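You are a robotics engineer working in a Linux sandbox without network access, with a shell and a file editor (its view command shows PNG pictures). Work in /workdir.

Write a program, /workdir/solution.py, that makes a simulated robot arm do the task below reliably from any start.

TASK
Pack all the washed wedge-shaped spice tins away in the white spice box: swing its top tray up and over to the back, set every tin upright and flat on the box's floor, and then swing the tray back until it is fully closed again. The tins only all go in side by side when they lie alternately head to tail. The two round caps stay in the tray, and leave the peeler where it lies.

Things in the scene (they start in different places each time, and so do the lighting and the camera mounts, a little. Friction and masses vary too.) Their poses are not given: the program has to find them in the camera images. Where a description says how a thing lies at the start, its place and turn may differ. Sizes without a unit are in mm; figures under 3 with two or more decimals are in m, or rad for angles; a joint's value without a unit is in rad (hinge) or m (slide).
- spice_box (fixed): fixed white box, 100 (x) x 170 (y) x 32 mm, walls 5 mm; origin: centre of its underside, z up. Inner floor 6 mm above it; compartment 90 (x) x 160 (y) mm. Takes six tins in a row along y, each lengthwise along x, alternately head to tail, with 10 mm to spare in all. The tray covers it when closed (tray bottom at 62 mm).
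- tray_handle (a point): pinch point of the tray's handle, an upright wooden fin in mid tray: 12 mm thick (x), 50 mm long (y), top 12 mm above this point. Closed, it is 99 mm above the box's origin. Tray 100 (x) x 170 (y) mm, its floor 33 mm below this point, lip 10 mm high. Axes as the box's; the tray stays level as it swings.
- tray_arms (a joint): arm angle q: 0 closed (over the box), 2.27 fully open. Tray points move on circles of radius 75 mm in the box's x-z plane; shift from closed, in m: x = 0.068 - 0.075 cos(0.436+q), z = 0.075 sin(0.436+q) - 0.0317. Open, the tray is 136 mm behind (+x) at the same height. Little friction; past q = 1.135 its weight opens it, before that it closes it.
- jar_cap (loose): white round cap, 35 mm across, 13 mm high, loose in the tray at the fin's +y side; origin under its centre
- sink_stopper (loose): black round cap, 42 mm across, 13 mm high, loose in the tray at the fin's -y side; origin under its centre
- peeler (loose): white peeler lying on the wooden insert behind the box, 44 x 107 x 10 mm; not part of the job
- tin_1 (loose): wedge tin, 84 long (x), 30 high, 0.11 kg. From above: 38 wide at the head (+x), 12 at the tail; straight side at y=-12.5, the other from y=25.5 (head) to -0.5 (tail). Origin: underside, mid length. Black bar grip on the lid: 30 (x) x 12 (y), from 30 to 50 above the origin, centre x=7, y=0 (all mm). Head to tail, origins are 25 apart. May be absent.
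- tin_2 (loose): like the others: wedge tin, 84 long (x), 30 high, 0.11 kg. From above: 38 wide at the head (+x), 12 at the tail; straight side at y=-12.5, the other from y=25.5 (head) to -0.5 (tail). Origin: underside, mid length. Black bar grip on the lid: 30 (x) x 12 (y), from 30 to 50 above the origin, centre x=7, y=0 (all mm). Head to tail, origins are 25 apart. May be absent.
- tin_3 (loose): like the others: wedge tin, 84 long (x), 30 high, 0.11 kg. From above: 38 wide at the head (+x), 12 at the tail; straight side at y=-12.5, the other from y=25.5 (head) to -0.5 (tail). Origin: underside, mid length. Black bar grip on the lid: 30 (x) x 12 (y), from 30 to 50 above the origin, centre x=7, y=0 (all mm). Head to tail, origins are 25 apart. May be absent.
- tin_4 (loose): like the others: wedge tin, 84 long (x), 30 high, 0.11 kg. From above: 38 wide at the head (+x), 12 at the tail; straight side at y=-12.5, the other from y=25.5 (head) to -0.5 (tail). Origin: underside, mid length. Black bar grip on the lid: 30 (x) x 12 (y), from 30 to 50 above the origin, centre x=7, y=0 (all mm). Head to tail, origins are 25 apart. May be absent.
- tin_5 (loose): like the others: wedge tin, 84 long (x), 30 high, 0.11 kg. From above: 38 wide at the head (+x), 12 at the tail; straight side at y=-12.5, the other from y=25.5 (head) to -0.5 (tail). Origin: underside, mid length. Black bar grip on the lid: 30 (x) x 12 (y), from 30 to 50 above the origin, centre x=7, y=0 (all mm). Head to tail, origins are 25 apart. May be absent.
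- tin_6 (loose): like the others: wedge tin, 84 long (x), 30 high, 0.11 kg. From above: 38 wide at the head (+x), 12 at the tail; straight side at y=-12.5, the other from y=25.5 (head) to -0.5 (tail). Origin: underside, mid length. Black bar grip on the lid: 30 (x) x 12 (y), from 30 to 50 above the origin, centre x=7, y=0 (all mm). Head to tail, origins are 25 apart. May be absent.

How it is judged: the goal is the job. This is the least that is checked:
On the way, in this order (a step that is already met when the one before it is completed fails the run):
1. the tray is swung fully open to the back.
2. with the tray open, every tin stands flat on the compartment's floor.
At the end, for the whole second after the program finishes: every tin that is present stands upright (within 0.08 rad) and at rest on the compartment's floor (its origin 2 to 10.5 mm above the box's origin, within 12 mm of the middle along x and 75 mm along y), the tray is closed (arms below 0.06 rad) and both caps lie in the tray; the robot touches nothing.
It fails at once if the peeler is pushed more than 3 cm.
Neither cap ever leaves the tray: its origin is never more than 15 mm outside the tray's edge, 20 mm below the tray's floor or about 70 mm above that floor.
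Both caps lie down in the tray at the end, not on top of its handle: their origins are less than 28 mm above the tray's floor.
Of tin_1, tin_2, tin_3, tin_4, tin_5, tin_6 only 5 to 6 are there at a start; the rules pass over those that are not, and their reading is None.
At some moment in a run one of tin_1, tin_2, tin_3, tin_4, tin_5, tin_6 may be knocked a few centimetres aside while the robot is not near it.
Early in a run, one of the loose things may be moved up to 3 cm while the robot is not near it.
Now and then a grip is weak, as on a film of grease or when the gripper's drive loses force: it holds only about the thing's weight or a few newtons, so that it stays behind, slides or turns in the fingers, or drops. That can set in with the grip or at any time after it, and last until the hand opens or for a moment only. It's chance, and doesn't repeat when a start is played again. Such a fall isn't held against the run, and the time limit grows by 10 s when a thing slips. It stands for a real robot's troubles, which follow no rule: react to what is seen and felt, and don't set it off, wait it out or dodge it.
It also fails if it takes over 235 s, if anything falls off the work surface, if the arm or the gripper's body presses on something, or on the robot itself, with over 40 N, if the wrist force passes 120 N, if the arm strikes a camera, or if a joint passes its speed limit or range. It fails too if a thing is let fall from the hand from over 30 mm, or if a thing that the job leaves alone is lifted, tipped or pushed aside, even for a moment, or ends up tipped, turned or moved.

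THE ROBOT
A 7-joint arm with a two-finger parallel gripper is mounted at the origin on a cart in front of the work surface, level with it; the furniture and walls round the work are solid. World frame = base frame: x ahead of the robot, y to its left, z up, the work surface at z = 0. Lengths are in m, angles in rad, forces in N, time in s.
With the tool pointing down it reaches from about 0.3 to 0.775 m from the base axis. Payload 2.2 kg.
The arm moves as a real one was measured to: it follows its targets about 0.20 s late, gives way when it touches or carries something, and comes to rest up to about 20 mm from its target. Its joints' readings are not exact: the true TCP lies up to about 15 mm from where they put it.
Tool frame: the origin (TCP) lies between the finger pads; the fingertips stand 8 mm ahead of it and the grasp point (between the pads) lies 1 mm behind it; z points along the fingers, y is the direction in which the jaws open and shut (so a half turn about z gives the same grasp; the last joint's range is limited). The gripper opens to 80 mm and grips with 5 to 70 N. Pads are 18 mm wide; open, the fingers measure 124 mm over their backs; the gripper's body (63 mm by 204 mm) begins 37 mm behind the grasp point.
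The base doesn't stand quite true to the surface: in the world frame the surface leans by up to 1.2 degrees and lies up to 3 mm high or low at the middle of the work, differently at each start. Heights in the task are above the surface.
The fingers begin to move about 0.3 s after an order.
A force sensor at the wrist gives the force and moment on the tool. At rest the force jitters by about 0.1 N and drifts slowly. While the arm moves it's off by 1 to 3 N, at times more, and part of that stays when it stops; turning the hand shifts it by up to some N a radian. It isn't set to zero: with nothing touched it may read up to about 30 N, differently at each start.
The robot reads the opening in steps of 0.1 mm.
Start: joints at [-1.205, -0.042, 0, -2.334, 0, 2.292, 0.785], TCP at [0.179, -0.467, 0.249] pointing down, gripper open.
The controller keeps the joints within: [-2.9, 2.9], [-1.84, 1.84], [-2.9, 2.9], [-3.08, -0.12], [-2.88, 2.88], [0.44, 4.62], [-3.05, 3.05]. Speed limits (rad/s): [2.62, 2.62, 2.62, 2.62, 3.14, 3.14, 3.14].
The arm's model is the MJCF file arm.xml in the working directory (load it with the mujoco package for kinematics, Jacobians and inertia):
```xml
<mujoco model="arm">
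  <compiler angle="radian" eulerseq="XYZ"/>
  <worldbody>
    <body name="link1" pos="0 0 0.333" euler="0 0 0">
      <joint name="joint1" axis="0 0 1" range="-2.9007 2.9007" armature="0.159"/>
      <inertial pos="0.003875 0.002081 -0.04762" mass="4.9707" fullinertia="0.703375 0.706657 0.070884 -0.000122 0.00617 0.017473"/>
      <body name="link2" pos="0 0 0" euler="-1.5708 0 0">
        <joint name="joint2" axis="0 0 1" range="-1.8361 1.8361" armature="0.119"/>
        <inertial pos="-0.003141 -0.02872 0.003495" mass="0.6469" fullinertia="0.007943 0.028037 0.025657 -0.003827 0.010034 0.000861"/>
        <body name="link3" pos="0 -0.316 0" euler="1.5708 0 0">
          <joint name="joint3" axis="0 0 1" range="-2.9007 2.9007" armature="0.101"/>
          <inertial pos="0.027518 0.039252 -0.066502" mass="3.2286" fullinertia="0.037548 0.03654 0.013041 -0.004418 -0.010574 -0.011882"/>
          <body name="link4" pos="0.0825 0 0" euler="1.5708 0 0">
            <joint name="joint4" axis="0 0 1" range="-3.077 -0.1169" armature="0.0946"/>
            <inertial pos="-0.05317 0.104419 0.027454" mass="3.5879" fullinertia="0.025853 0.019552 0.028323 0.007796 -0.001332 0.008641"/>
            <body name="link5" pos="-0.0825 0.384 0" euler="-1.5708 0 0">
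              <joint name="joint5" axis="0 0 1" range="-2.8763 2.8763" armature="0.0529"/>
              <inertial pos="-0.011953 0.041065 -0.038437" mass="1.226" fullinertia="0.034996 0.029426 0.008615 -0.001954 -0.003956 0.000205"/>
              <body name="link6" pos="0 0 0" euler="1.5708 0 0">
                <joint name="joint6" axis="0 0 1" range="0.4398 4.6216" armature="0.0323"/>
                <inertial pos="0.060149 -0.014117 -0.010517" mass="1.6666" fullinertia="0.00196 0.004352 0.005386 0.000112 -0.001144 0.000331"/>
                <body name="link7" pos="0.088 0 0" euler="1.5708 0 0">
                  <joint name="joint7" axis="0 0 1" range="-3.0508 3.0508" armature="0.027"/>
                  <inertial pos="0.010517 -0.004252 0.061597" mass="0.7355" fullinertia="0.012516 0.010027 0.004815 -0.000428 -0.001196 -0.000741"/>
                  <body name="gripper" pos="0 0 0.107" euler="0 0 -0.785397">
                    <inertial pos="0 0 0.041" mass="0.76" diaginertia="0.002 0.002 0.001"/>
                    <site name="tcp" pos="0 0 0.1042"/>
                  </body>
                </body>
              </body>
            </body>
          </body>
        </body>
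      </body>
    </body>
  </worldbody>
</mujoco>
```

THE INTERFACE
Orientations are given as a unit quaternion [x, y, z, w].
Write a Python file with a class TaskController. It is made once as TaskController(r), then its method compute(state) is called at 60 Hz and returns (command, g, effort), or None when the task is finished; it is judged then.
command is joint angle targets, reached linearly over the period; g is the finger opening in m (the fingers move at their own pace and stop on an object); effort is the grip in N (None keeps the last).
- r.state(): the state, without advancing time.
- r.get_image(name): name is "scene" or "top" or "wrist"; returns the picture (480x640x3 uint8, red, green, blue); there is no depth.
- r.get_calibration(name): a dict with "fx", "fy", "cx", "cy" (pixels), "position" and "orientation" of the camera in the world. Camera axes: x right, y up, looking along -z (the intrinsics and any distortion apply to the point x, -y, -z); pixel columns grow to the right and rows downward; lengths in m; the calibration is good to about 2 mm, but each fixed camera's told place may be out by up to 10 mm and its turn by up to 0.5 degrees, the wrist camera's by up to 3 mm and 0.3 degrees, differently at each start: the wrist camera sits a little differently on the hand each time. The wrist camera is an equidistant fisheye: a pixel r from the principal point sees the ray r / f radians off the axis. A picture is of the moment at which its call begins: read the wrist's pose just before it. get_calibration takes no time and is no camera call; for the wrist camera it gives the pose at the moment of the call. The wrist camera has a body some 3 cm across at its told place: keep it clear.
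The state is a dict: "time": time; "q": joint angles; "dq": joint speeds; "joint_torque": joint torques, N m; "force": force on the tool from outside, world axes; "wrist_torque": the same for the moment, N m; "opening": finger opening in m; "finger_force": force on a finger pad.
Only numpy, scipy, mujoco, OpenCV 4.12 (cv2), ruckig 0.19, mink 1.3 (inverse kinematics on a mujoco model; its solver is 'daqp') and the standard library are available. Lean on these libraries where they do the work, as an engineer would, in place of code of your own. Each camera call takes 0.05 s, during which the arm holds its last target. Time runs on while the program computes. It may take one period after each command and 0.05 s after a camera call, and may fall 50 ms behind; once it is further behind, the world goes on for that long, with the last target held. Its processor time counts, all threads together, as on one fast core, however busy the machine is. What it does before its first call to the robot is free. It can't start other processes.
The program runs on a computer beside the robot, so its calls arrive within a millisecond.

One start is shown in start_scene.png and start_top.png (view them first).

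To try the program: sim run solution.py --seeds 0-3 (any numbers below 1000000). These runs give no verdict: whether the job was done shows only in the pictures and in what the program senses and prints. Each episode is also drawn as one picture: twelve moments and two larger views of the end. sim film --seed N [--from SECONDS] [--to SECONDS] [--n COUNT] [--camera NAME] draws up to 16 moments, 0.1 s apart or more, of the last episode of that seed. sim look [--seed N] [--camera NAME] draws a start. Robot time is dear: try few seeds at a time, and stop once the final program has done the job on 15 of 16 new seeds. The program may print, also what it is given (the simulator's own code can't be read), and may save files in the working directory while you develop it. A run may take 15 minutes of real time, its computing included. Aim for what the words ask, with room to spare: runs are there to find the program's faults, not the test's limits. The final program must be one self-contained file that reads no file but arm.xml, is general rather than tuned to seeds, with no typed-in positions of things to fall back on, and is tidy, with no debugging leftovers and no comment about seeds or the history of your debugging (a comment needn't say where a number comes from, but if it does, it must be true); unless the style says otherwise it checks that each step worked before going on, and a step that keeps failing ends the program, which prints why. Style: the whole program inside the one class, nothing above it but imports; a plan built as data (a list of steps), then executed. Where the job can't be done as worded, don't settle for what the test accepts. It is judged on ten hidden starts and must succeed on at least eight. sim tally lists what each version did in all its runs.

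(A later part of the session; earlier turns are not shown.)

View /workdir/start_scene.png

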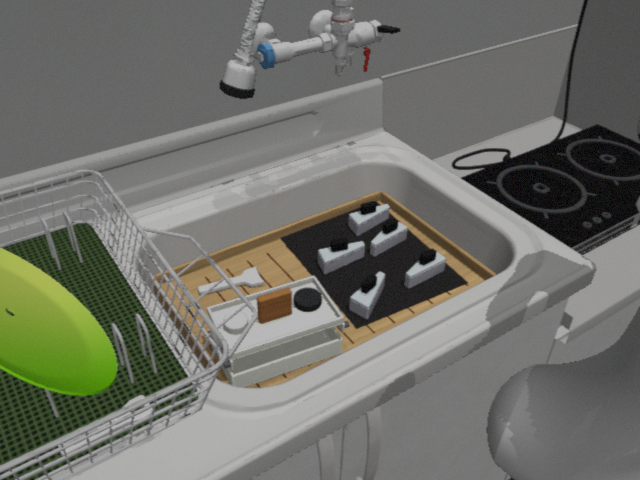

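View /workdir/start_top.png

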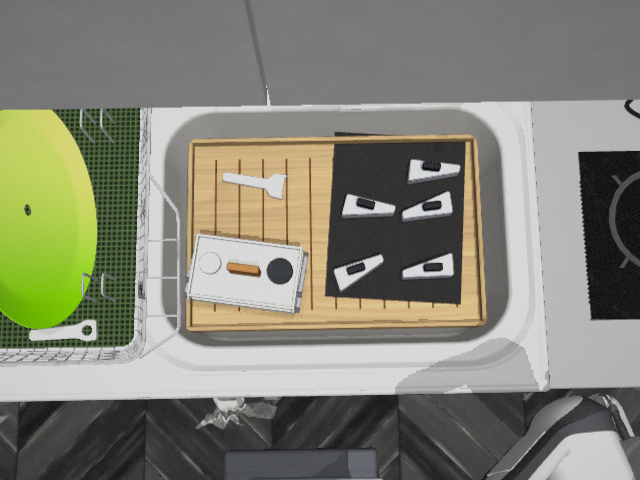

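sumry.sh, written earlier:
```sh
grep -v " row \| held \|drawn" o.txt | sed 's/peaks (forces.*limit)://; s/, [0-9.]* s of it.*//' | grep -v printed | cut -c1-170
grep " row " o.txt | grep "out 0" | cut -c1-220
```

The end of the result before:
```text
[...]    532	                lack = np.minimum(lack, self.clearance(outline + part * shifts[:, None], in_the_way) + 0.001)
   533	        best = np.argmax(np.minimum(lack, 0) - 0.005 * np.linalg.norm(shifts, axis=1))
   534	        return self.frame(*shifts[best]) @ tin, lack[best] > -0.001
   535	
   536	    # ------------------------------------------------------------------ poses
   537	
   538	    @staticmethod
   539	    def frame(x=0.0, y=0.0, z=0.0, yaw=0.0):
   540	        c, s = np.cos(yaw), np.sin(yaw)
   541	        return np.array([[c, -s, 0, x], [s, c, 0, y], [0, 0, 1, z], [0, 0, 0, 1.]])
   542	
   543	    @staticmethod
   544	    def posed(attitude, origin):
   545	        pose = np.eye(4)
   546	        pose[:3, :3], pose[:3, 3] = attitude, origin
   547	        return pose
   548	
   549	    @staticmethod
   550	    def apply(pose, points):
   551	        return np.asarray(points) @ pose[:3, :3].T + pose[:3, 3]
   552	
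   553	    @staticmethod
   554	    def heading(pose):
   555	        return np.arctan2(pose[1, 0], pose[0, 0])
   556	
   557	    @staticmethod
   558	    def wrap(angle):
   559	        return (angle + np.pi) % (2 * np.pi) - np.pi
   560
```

```bash
cd /workdir; wc -l solution.py; sed -n 1,420p solution.py
```

```bash
cd /workdir; sed -n 420,800p solution.py
```

```bash
cd /workdir; sed -n 800,1300p solution.py; cat wrap.py sumry.sh drop.py ed.py
```

```text
1170 solution.py
import collections
import itertools

import cv2
import mink
import mujoco
import numpy as np
import ruckig
from scipy.spatial import ConvexHull
from scipy.spatial.transform import Rotation


class TaskController:
    """Opens the spice box's tray, packs the tins head to tail and closes the tray again.

    Things are found by colour and then measured by fitting their edges in the wrist camera's picture.
    A tin is held by the two ends of its bar, which keeps the fingers clear of its neighbours' bars. It
    is lowered into the near half of the box and pushes the row on towards the far wall, so that the hand
    never has to go to the end of the sink. A tin that stands too close to something for this grasp is
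    first drawn out into the open.

    Poses are 4x4 matrices in the frame that the joint readings give. The box's frame is turned so that
    the tins come from its -y side. Motions are generators that yield once a control period.
    """

    class Trouble(Exception):
        """A step did not work; the message says why."""

    Grasp = collections.namedtuple("Grasp", "pose opening width clearance", defaults=[0.0])

    DT = 1 / 60
    ATTEMPTS = 5

    # The arm's own servo, as identified from its torques.
    JOINT_K = np.diag([40., 30, 50, 25, 35, 25, 10])
    JOINT_D = np.diag([4., 6, 5, 5, 3, 2, 1])
    TOOL_K = np.diag([400.] * 3 + [15.] * 3)
    TOOL_D = np.diag([37.] * 3 + [2.] * 3)
    FRICTION = np.array([0.8, 0.9, 0.8, 0.76, 0.88, 0.6, 0.37])
    FLIP = np.diag([1., -1, -1, 1])

    # Furniture to keep clear of: the sink's opening (x range, y range), its rim, and the dish rack's
    # basket and overhanging handle (nearest y, lowest z).
    SINK = ((0.375, 0.742), (-0.358, 0.185))
    RIM_HEIGHT = 0.178
    RIM_ABOVE_MAT = 0.088
    RACK = ((0.170, 0.16), (0.138, 0.275))

    # Boxes round the links that can hide tins from the top camera.
    LINKS = {"link5": ((-.07, .07), (-.07, .145), (-.28, .07)), "link6": ((-.065, .15), (-.07, .1), (-.06, .07)),
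             "gripper": ((-.05, .095), (-.115, .115), (-.06, .12))}

    WEDGE = [(-.042, -.0125), (.042, -.0125), (.042, .0255), (-.042, -.0005)]
    BAR = np.array([0.007, 0, 0.04])
    FLOOR = 0.006
    PITCH = 0.025
    SLOTS = 6
    CLOSED, OPEN = 0.0, 2.27
    CARRY = 0.058
    LOOK = 0.085
    MARGIN = -0.001
    GRIP = 45.0

    def __init__(self, r):
        cv2.setNumThreads(1)
        self.model = mujoco.MjModel.from_xml_path("arm.xml")
        self.data = mujoco.MjData(self.model)
        self.ik = mink.Configuration(self.model)
        self.ik_tool = mink.FrameTask("tcp", "site", 1.0, 0.5, lm_damping=1e-4)
        self.ik_elbow = mink.PostureTask(self.model, cost=np.array([0, 0, 0.02, 0, 0, 0, 0]))
        self.ik_elbow.set_target(np.zeros(7))
        self.ik_limits = [mink.ConfigurationLimit(self.model, min_distance_from_limits=0.07)]
        self.otg = ruckig.Ruckig(6, self.DT)
        self.ref, self.out = ruckig.InputParameter(6), ruckig.OutputParameter(6)
        self.trail = collections.deque(maxlen=8)
        self.integral, self.lag = np.zeros(7), np.zeros(6)
        self.firm, self.arrived = True, False
        self.opening = 0.08
        self.build_shapes()

        self.box = None               # the box's pose
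        self.back = 1                 # the sign of the box's x towards which the tray opens
        self.handle_ray = None        # the top camera's picture and the handle's pixel in it
        self.top_shift = np.zeros(3)  # from the top camera's frame to the arm's
        self.mat = None               # middle of the tins' starting places
        self.count = self.SLOTS       # tins there are
        self.outside = []             # upright tins outside the box
        self.row = []                 # tins properly in the box, from the far wall on, in the box's frame
        self.misplaced = None         # a tin in, on or next to the box that is not part of the row
        self.inspected = False        # whether the three above are up to date
        self.held = None              # the held tin's pose in the tool frame
        self.margin = self.MARGIN     # clearance asked of a grasp; it grows when the hand meets something

        self.plan = [
            ("survey the sink", self.survey, ()),
            ("measure the closed box", self.measure_box, ()),
            ("open the tray", self.swing_tray, (self.CLOSED, self.OPEN)),
            ("measure the open box", self.inspect_box, ()),
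            *[(f"fill place {n + 1}", self.fill_place, (n,)) for n in range(self.SLOTS)],
            ("close the tray", self.swing_tray, (self.OPEN, self.CLOSED)),
        ]
        self.r = r
        self.state = r.state()
        self.camera = self.apply(np.linalg.inv(self.tool()), r.get_calibration("wrist")["position"])
        self.hold_here()
        self.program = self.execute()

    def compute(self, state):
        self.state = state
        try:
            next(self.program)
        except StopIteration:
            return None
        return self.servo(), self.opening, self.GRIP

    def execute(self):
        """Runs the plan. Each step checks its own result and raises Trouble if it did not work."""
        for name, step, arguments in self.plan:
            for attempt in range(1, self.ATTEMPTS + 1):
                try:
                    yield from step(*arguments)
                    break
                except self.Trouble as trouble:
                    print(f"{self.state['time']:.1f} s, {name}: {trouble}")
                    if attempt == self.ATTEMPTS:
                        print(f"Stopped: could not {name} in {attempt} attempts: {trouble}")
                        return
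        print(f"Done: {len(self.row)} tins packed and the tray closed")

    # ------------------------------------------------------------------ steps

    def survey(self):
        """Finds the box and the tins roughly, while the arm is still out of the top camera's way."""
        yield from self.wait(0.1)
        view = self.look("top")
        fin = self.find_fin(view)
        self.handle_ray = view, fin.mean(axis=0)
        x, y, _ = self.at_height(*self.handle_ray, self.RIM_HEIGHT)
        self.back = 1 if y > np.mean(self.SINK[1]) else -1
        self.box = self.frame(x, y, self.RIM_HEIGHT - self.RIM_ABOVE_MAT, self.fin_yaw(view, fin) + np.pi * (self.back < 0))
        self.outside = []
        self.note_from_top(view)
        if not self.SLOTS - 2 <= len(self.outside) <= self.SLOTS:
            raise self.Trouble(f"{len(self.outside)} tins seen")
        self.count = max(len(self.outside), self.SLOTS - 1)

    def measure_box(self):
        """Measures the box by its tray, and brings what the top camera sees into the arm's frame."""
        above = self.box @ self.frame(0, -0.01, 0.2, -np.pi / 2)
        yield from self.rise(0.2, blend=0.025)
        yield from self.move(self.hand(above), speed=0.35)
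        view = yield from self.steady_look()
        fin = self.find_fin(view).mean(axis=0)
        guesses = [self.frame(*self.at_height(view, fin, self.RIM_HEIGHT + dz), self.heading(self.box)) @ self.frame(0, dy, -0.092)
                   for dz in np.arange(-0.03, 0.031, 0.01) for dy in (-0.004, 0, 0.004)]
        box, quality = self.best_fit(view, self.tray_shape, guesses, spread=(.02, .02, .02, .04, .04, .3))
        if quality < 0.6:
            raise self.Trouble("the tray's outline does not match the picture")
        handle = self.apply(box, [0, 0, 0.1])
        self.box, self.top_shift = box, handle - self.at_height(*self.handle_ray, handle[2])
        self.outside = [self.on_floor(self.frame(*self.top_shift) @ tin) for tin in self.outside]
        self.mat = np.mean([tin[:3, 3] for tin in self.outside], axis=0)

    def swing_tray(self, start, end):
        tray = yield from self.see_tray(start)
        if tray is None:
            if (yield from self.see_tray(end)) is None:
                raise self.Trouble("the tray is at neither end of its swing")
            return
        trouble = self.Trouble("the tray did not reach the end of its swing")
        try:
            yield from self.lead_tray(tray @ np.linalg.inv(self.tray_shift(start)), start, end)
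        except self.Trouble as cause:
            trouble = cause
        self.hold_here()
        yield from self.release(0.04)
        self.firm = True
        yield from self.rise(0.155)
        if (yield from self.see_tray(end)) is None:
            raise trouble

    def lead_tray(self, origin, start, end):
        """Pinches the handle and leads it along its arc with a yielding arm, slowly onto the stop."""
        def pinch(angle):
            return self.hand(origin @ self.tray_shift(angle) @ self.frame(0, 0, 0.098, -np.pi / 2))

        def slipped():
            return self.state["opening"] < 0.007

        if (yield from self.move(pinch(start), speed=0.08, stop=self.force_guard(8))):
            raise self.Trouble("the fingers met something above the handle")
        yield from self.settle()
        self.firm = False
        yield from self.grip(0.012, "handle")
        angles = np.linspace(start, end + np.copysign(0.04, end - start), 40)[1:]
        for to_go, angle in reversed(list(enumerate(angles[::-1]))):
            speed = min(0.06, 0.012 + 0.006 * to_go)
            if (yield from self.move(pinch(angle), speed, blend=0.16 * speed * (to_go > 0), stop=slipped)):
                raise self.Trouble("the handle slipped from the fingers")
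        yield from self.wait(0.4)

    def inspect_box(self):
        """Looks into the open box: renews its pose, the row, and the list of tins outside it."""
        yield from self.rise(0.13, blend=0.03)
        self.opening = 0.08
        yield from self.travel(self.box @ self.frame(0, 0, 0.16, -np.pi / 2))
        view = yield from self.steady_look()
        spread = (.01, .01, .001, .002, .002, .02) if self.row else (.01, .01, .01, .03, .03, .03)
        box, quality = self.best_fit(view, self.box_shape, self.around(self.box, 0.003), spread, self.in_row(self.row))
        if quality < 0.5:
            raise self.Trouble("the box's outline does not match the picture")
        self.box = box
        self.read_row(view)
        self.note_from_top(self.look("top"))
        self.misplaced = self.find_misplaced(view) if len(self.row) + len(self.outside) < self.count else None
        self.inspected = True

    def fill_place(self, place):
        def filled():
            return self.misplaced is None and (len(self.row) > place or len(self.row) >= self.count and not self.outside)

        if not self.inspected:
            yield from self.inspect_box()
        if filled():
            return
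        self.inspected = False
        trouble = self.Trouble("the tin is not in its place in the row")
        try:
            yield from self.pack_one()
        except self.Trouble as cause:
            trouble = cause
            yield from self.recover()
        yield from self.inspect_box()
        if not filled():
            raise trouble

    # ------------------------------------------------------------------ handling a tin

    def pack_one(self):
        """Adds a tin to the row; but first deals with a misplaced tin, or with a row that leaves no room."""
        row = self.row
        low, high = self.gap(row)
        if self.misplaced is not None:
            tin = self.misplaced
        elif high - low < 0.004:
            tin, row = self.box @ row[-1], row[:-1]
        elif self.outside:
            tin = min(self.outside, key=lambda t: self.pick_cost(t, len(row)))
        else:
            tin = yield from self.search_mat()
        for _ in range(3):
            grasp = yield from self.take_hold(tin, len(row))
            if grasp.width > 0.02:
                break
            tin = yield from self.draw_out(len(row))
            self.margin = self.MARGIN
        else:
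            raise self.Trouble("the tin cannot be brought into the open")
        self.margin = self.MARGIN
        if (yield from self.lift(stop=self.grip_is_weak)):
            raise self.Trouble("the grip on the tin went weak")
        if self.check_held((yield from self.steady_look(0.3))) > 0.004:
            raise self.Trouble("the tin slid in the fingers")
        yield from self.insert(row)

    def take_hold(self, tin, place):
        """Looks for the tin where it is expected and grips its bar. Returns the grasp."""
        tin = self.resting(tin)
        grasp = self.choose_grasp(tin, place)
        yield from self.travel(tin @ grasp.pose @ self.frame(z=self.LOOK))
        view = yield from self.steady_look()
        tin = self.resting(self.find_again(view, tin))
        self.outside = [other for other in self.outside if not self.overlap(tin, other)]
        planned, grasp = self.pose_of(self.target()) @ self.FLIP, self.choose_grasp(tin, place)
        self.opening = grasp.opening
        if Rotation.from_matrix(planned[:3, :3].T @ (tin @ grasp.pose)[:3, :3]).magnitude() > 0.3:
            yield from self.travel(tin @ grasp.pose @ self.frame(z=self.LOOK))
        if (yield from self.move(self.hand(tin @ grasp.pose @ self.frame(z=0.03)), speed=0.2, stop=self.force_guard(12))):
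            raise self.obstructed()
        view = yield from self.steady_look()
        tin, quality = self.fit(view, self.tin_shape, tin, 7, (.01, .01, .005, .03, .03, .2))
        if quality < 0.4:
            raise self.Trouble("the tin's outline does not match the picture")
        goal = self.hand(self.resting(tin) @ grasp.pose)
        if (yield from self.descend(goal, 0.08)) and self.tool()[2, 3] > goal[2] + 0.006:
            raise self.obstructed()
        yield from self.settle()
        held = np.linalg.inv(self.tool()) @ tin
        yield from self.grip(grasp.width, "tin's bar")
        held[1, 3] -= self.apply(held, self.BAR)[1]
        view = self.look()
        tin, quality = self.fit(view, self.tin_shape, view["tool"] @ held, 6, (.003, .003, .0007, .007, .007, .1))
        self.held = np.linalg.inv(view["tool"]) @ tin if quality > 0.4 else held
        return grasp

    def obstructed(self):
        self.margin += 0.007
        return self.Trouble("the hand met something above the tin")

    def draw_out(self, place):
        """Moves the held tin, just off the mat if there is a way, to where it can be taken lengthwise."""
        tin = self.tool() @ self.held
        spot, way_is_free = self.free_spot(tin, place, drawn=True)
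        if way_is_free:
            start = self.target() + [0, 0, 0.005, 0, 0, 0]
            yield from self.move(start, speed=0.05, blend=0.001)
            yield from self.move(start + [*(spot - tin)[:3, 3], 0, 0, 0], speed=0.12, stop=self.force_guard(12))
            yield from self.wait(0.1)
            yield from self.descend(self.target() - [0, 0, 0.008, 0, 0, 0], 0.02)
            yield from self.release(0.03)
        else:
            spot = yield from self.put_down(place)
        yield from self.rise(0.13)
        self.opening = 0.06
        return spot

    def lift(self, stop=None):
        """Raises the held tin to carrying height, first sliding it out from under the tray and its arms."""
        corners = self.apply(np.linalg.inv(self.box) @ self.tool() @ self.held, self.tin_corners)
        covered = (np.abs(self.back * corners[:, 0] - 0.103) < 0.092) & (corners[:, 1] > -0.105)
        if covered.any() and corners[:, 1].mean() < -0.09:
            shift = self.box[:3, :3] @ [0, -0.105 - corners[covered, 1].max(), 0.003]
            yield from self.move(self.target() + [*shift, 0, 0, 0], speed=0.06)
        return (yield from self.move(self.target() + [0, 0, max(self.CARRY - corners[:, 2].min(), 0), 0, 0, 0], 0.12, stop=stop))

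    def insert(self, row):
        """Carries the held tin to the box, lowers it beside the row and pushes the row on."""
        place = len(row)
        low, high = self.gap(row)
        front = min(0.0675 - self.PITCH * place, -0.0075)
        entry = max(high - 0.010, (low + high) / 2) if row else front

        def at(y, z):
            return self.hand(self.box @ self.frame(0, y, z, self.row_yaw(place)) @ np.linalg.inv(self.held) @ self.FLIP)

        def dropped():
            return self.state["opening"] < 0.025

        def measure():
            view = yield from self.steady_look()
            self.check_held(view)
            blockers = self.in_row(row) + [(view["tool"] @ self.held, self.tin_shape["solids"])]
            box, quality = self.best_fit(view, self.box_shape, self.around(self.box, 0.003), (.01, .01, .001, .001, .001, .01), blockers)
            if quality > 0.4:
                self.box = box

        side = self.apply(np.linalg.inv(self.box), self.tool()[:3, 3])[1]
        if side < -0.09:
            yield from self.move(at(np.clip(side, -0.17, -0.14), self.CARRY), speed=0.22, blend=0.03)
        yield from self.move(at(entry, self.CARRY), speed=0.22)
        yield from measure()
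        if (yield from self.move(at(entry, 0.040), speed=0.06, stop=self.force_guard(5))):
            raise self.Trouble("the tin met something above the box")
        before = self.box
        yield from measure()
        yield from self.move(at(entry, 0.039), speed=0.06)
        # The arm's errors make the box seem to drift as the hand comes down; allow for the rest of the way.
        self.box = self.frame(*1.5 * np.clip((self.box - before)[:2, 3], -0.001, 0.001)) @ self.box
        yield from self.descend(at(entry, self.FLOOR - 0.003), 0.05, stop=dropped)
        bottom = (np.linalg.inv(self.box) @ self.tool() @ self.held)[2, 3]
        if dropped():
            raise self.Trouble("the tin slipped from the fingers")
        if bottom > self.FLOOR + 0.007:
            raise self.Trouble("the tin met something on its way down")
        if 0 < place < self.SLOTS - 1:
            skim = max(bottom, self.FLOOR) + 0.001
            yield from self.move(at(entry, skim), speed=0.05)
            yield from self.wait(0.15)
            blocked = self.force_guard(8, self.box[:3, 1])
            if not (yield from self.move(at(front - 0.004, skim), speed=0.04, blend=0.003, stop=blocked)):
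                yield from self.move(at(front + 0.001, skim), speed=0.012, stop=blocked)
            yield from self.wait(0.15)
            self.hold_here()
        yield from self.release(0.048)

    def put_down(self, place):
        """Carries the held tin to a free spot of the mat and sets it down. Returns the spot."""
        yield from self.lift()
        spot, _ = self.free_spot(self.tool() @ self.held, place, drawn=False)
        hand = spot @ np.linalg.inv(self.held) @ self.FLIP
        if self.in_box(self.tool() @ self.held):
            out = self.box[:3, :3] @ [0, -0.14 - self.apply(np.linalg.inv(self.box), self.target()[:3])[1], 0]
            yield from self.move(self.target() + [*out, 0, 0, 0], speed=0.2, blend=0.03)
        yield from self.move(self.hand(self.frame(z=self.CARRY) @ hand), speed=0.2)
        yield from self.settle()
        yield from self.descend(self.hand(self.frame(z=-0.004) @ hand), 0.06, creep=0.02)
        yield from self.release(0.05)
        return spot

    def recover(self):
        """Empties the hand, and notes where the tins below it stand now."""
        if self.held is not None:
            yield from self.close_fingers()
            tin = self.tool() @ self.held
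            rest = self.on_floor(tin)
            if self.state["opening"] < 0.004:
                self.held = None
            elif self.in_box(tin) or tin[2, 3] > rest[2, 3] + 0.04:
                yield from self.put_down(len(self.row))
            else:
                yield from self.descend(self.target() + [0, 0, rest[2, 3] - tin[2, 3] - 0.003, 0, 0, 0], 0.06)
                yield from self.release(0.05)
        yield from self.rise(0.13, blend=0.0)
        self.opening = 0.08
        if self.apply(np.linalg.inv(self.box), self.tool()[:3, 3])[1] < -0.11:
            yield from self.wait(0.5)
            self.note_tins((yield from self.steady_look()), self.tool(), (0.1, 0.1))

    def check_held(self, view):
        """Measures the held tin anew. Returns how far it has moved in the fingers."""
        if self.state["opening"] < 0.025:
            raise self.Trouble("the tin slipped from the fingers")
        before, spread = view["tool"] @ self.held, (.005, .005, .002, .02, .02, .1)
        tin, quality = self.fit(view, self.tin_shape, before, 4, spread)
        if quality < 0.55:
            tin, quality = self.best_fit(view, self.tin_shape, [before @ self.frame(z=-0.003 * n) for n in range(4)], spread)
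        if quality < 0.42 or tin[:3, 2] @ before[:3, 2] < np.cos(0.1):
            raise self.Trouble("the tin turned in the fingers")
        self.held = np.linalg.inv(view["tool"]) @ tin
        return np.abs(self.apply(tin, self.tin_corners) - self.apply(before, self.tin_corners)).max()
```

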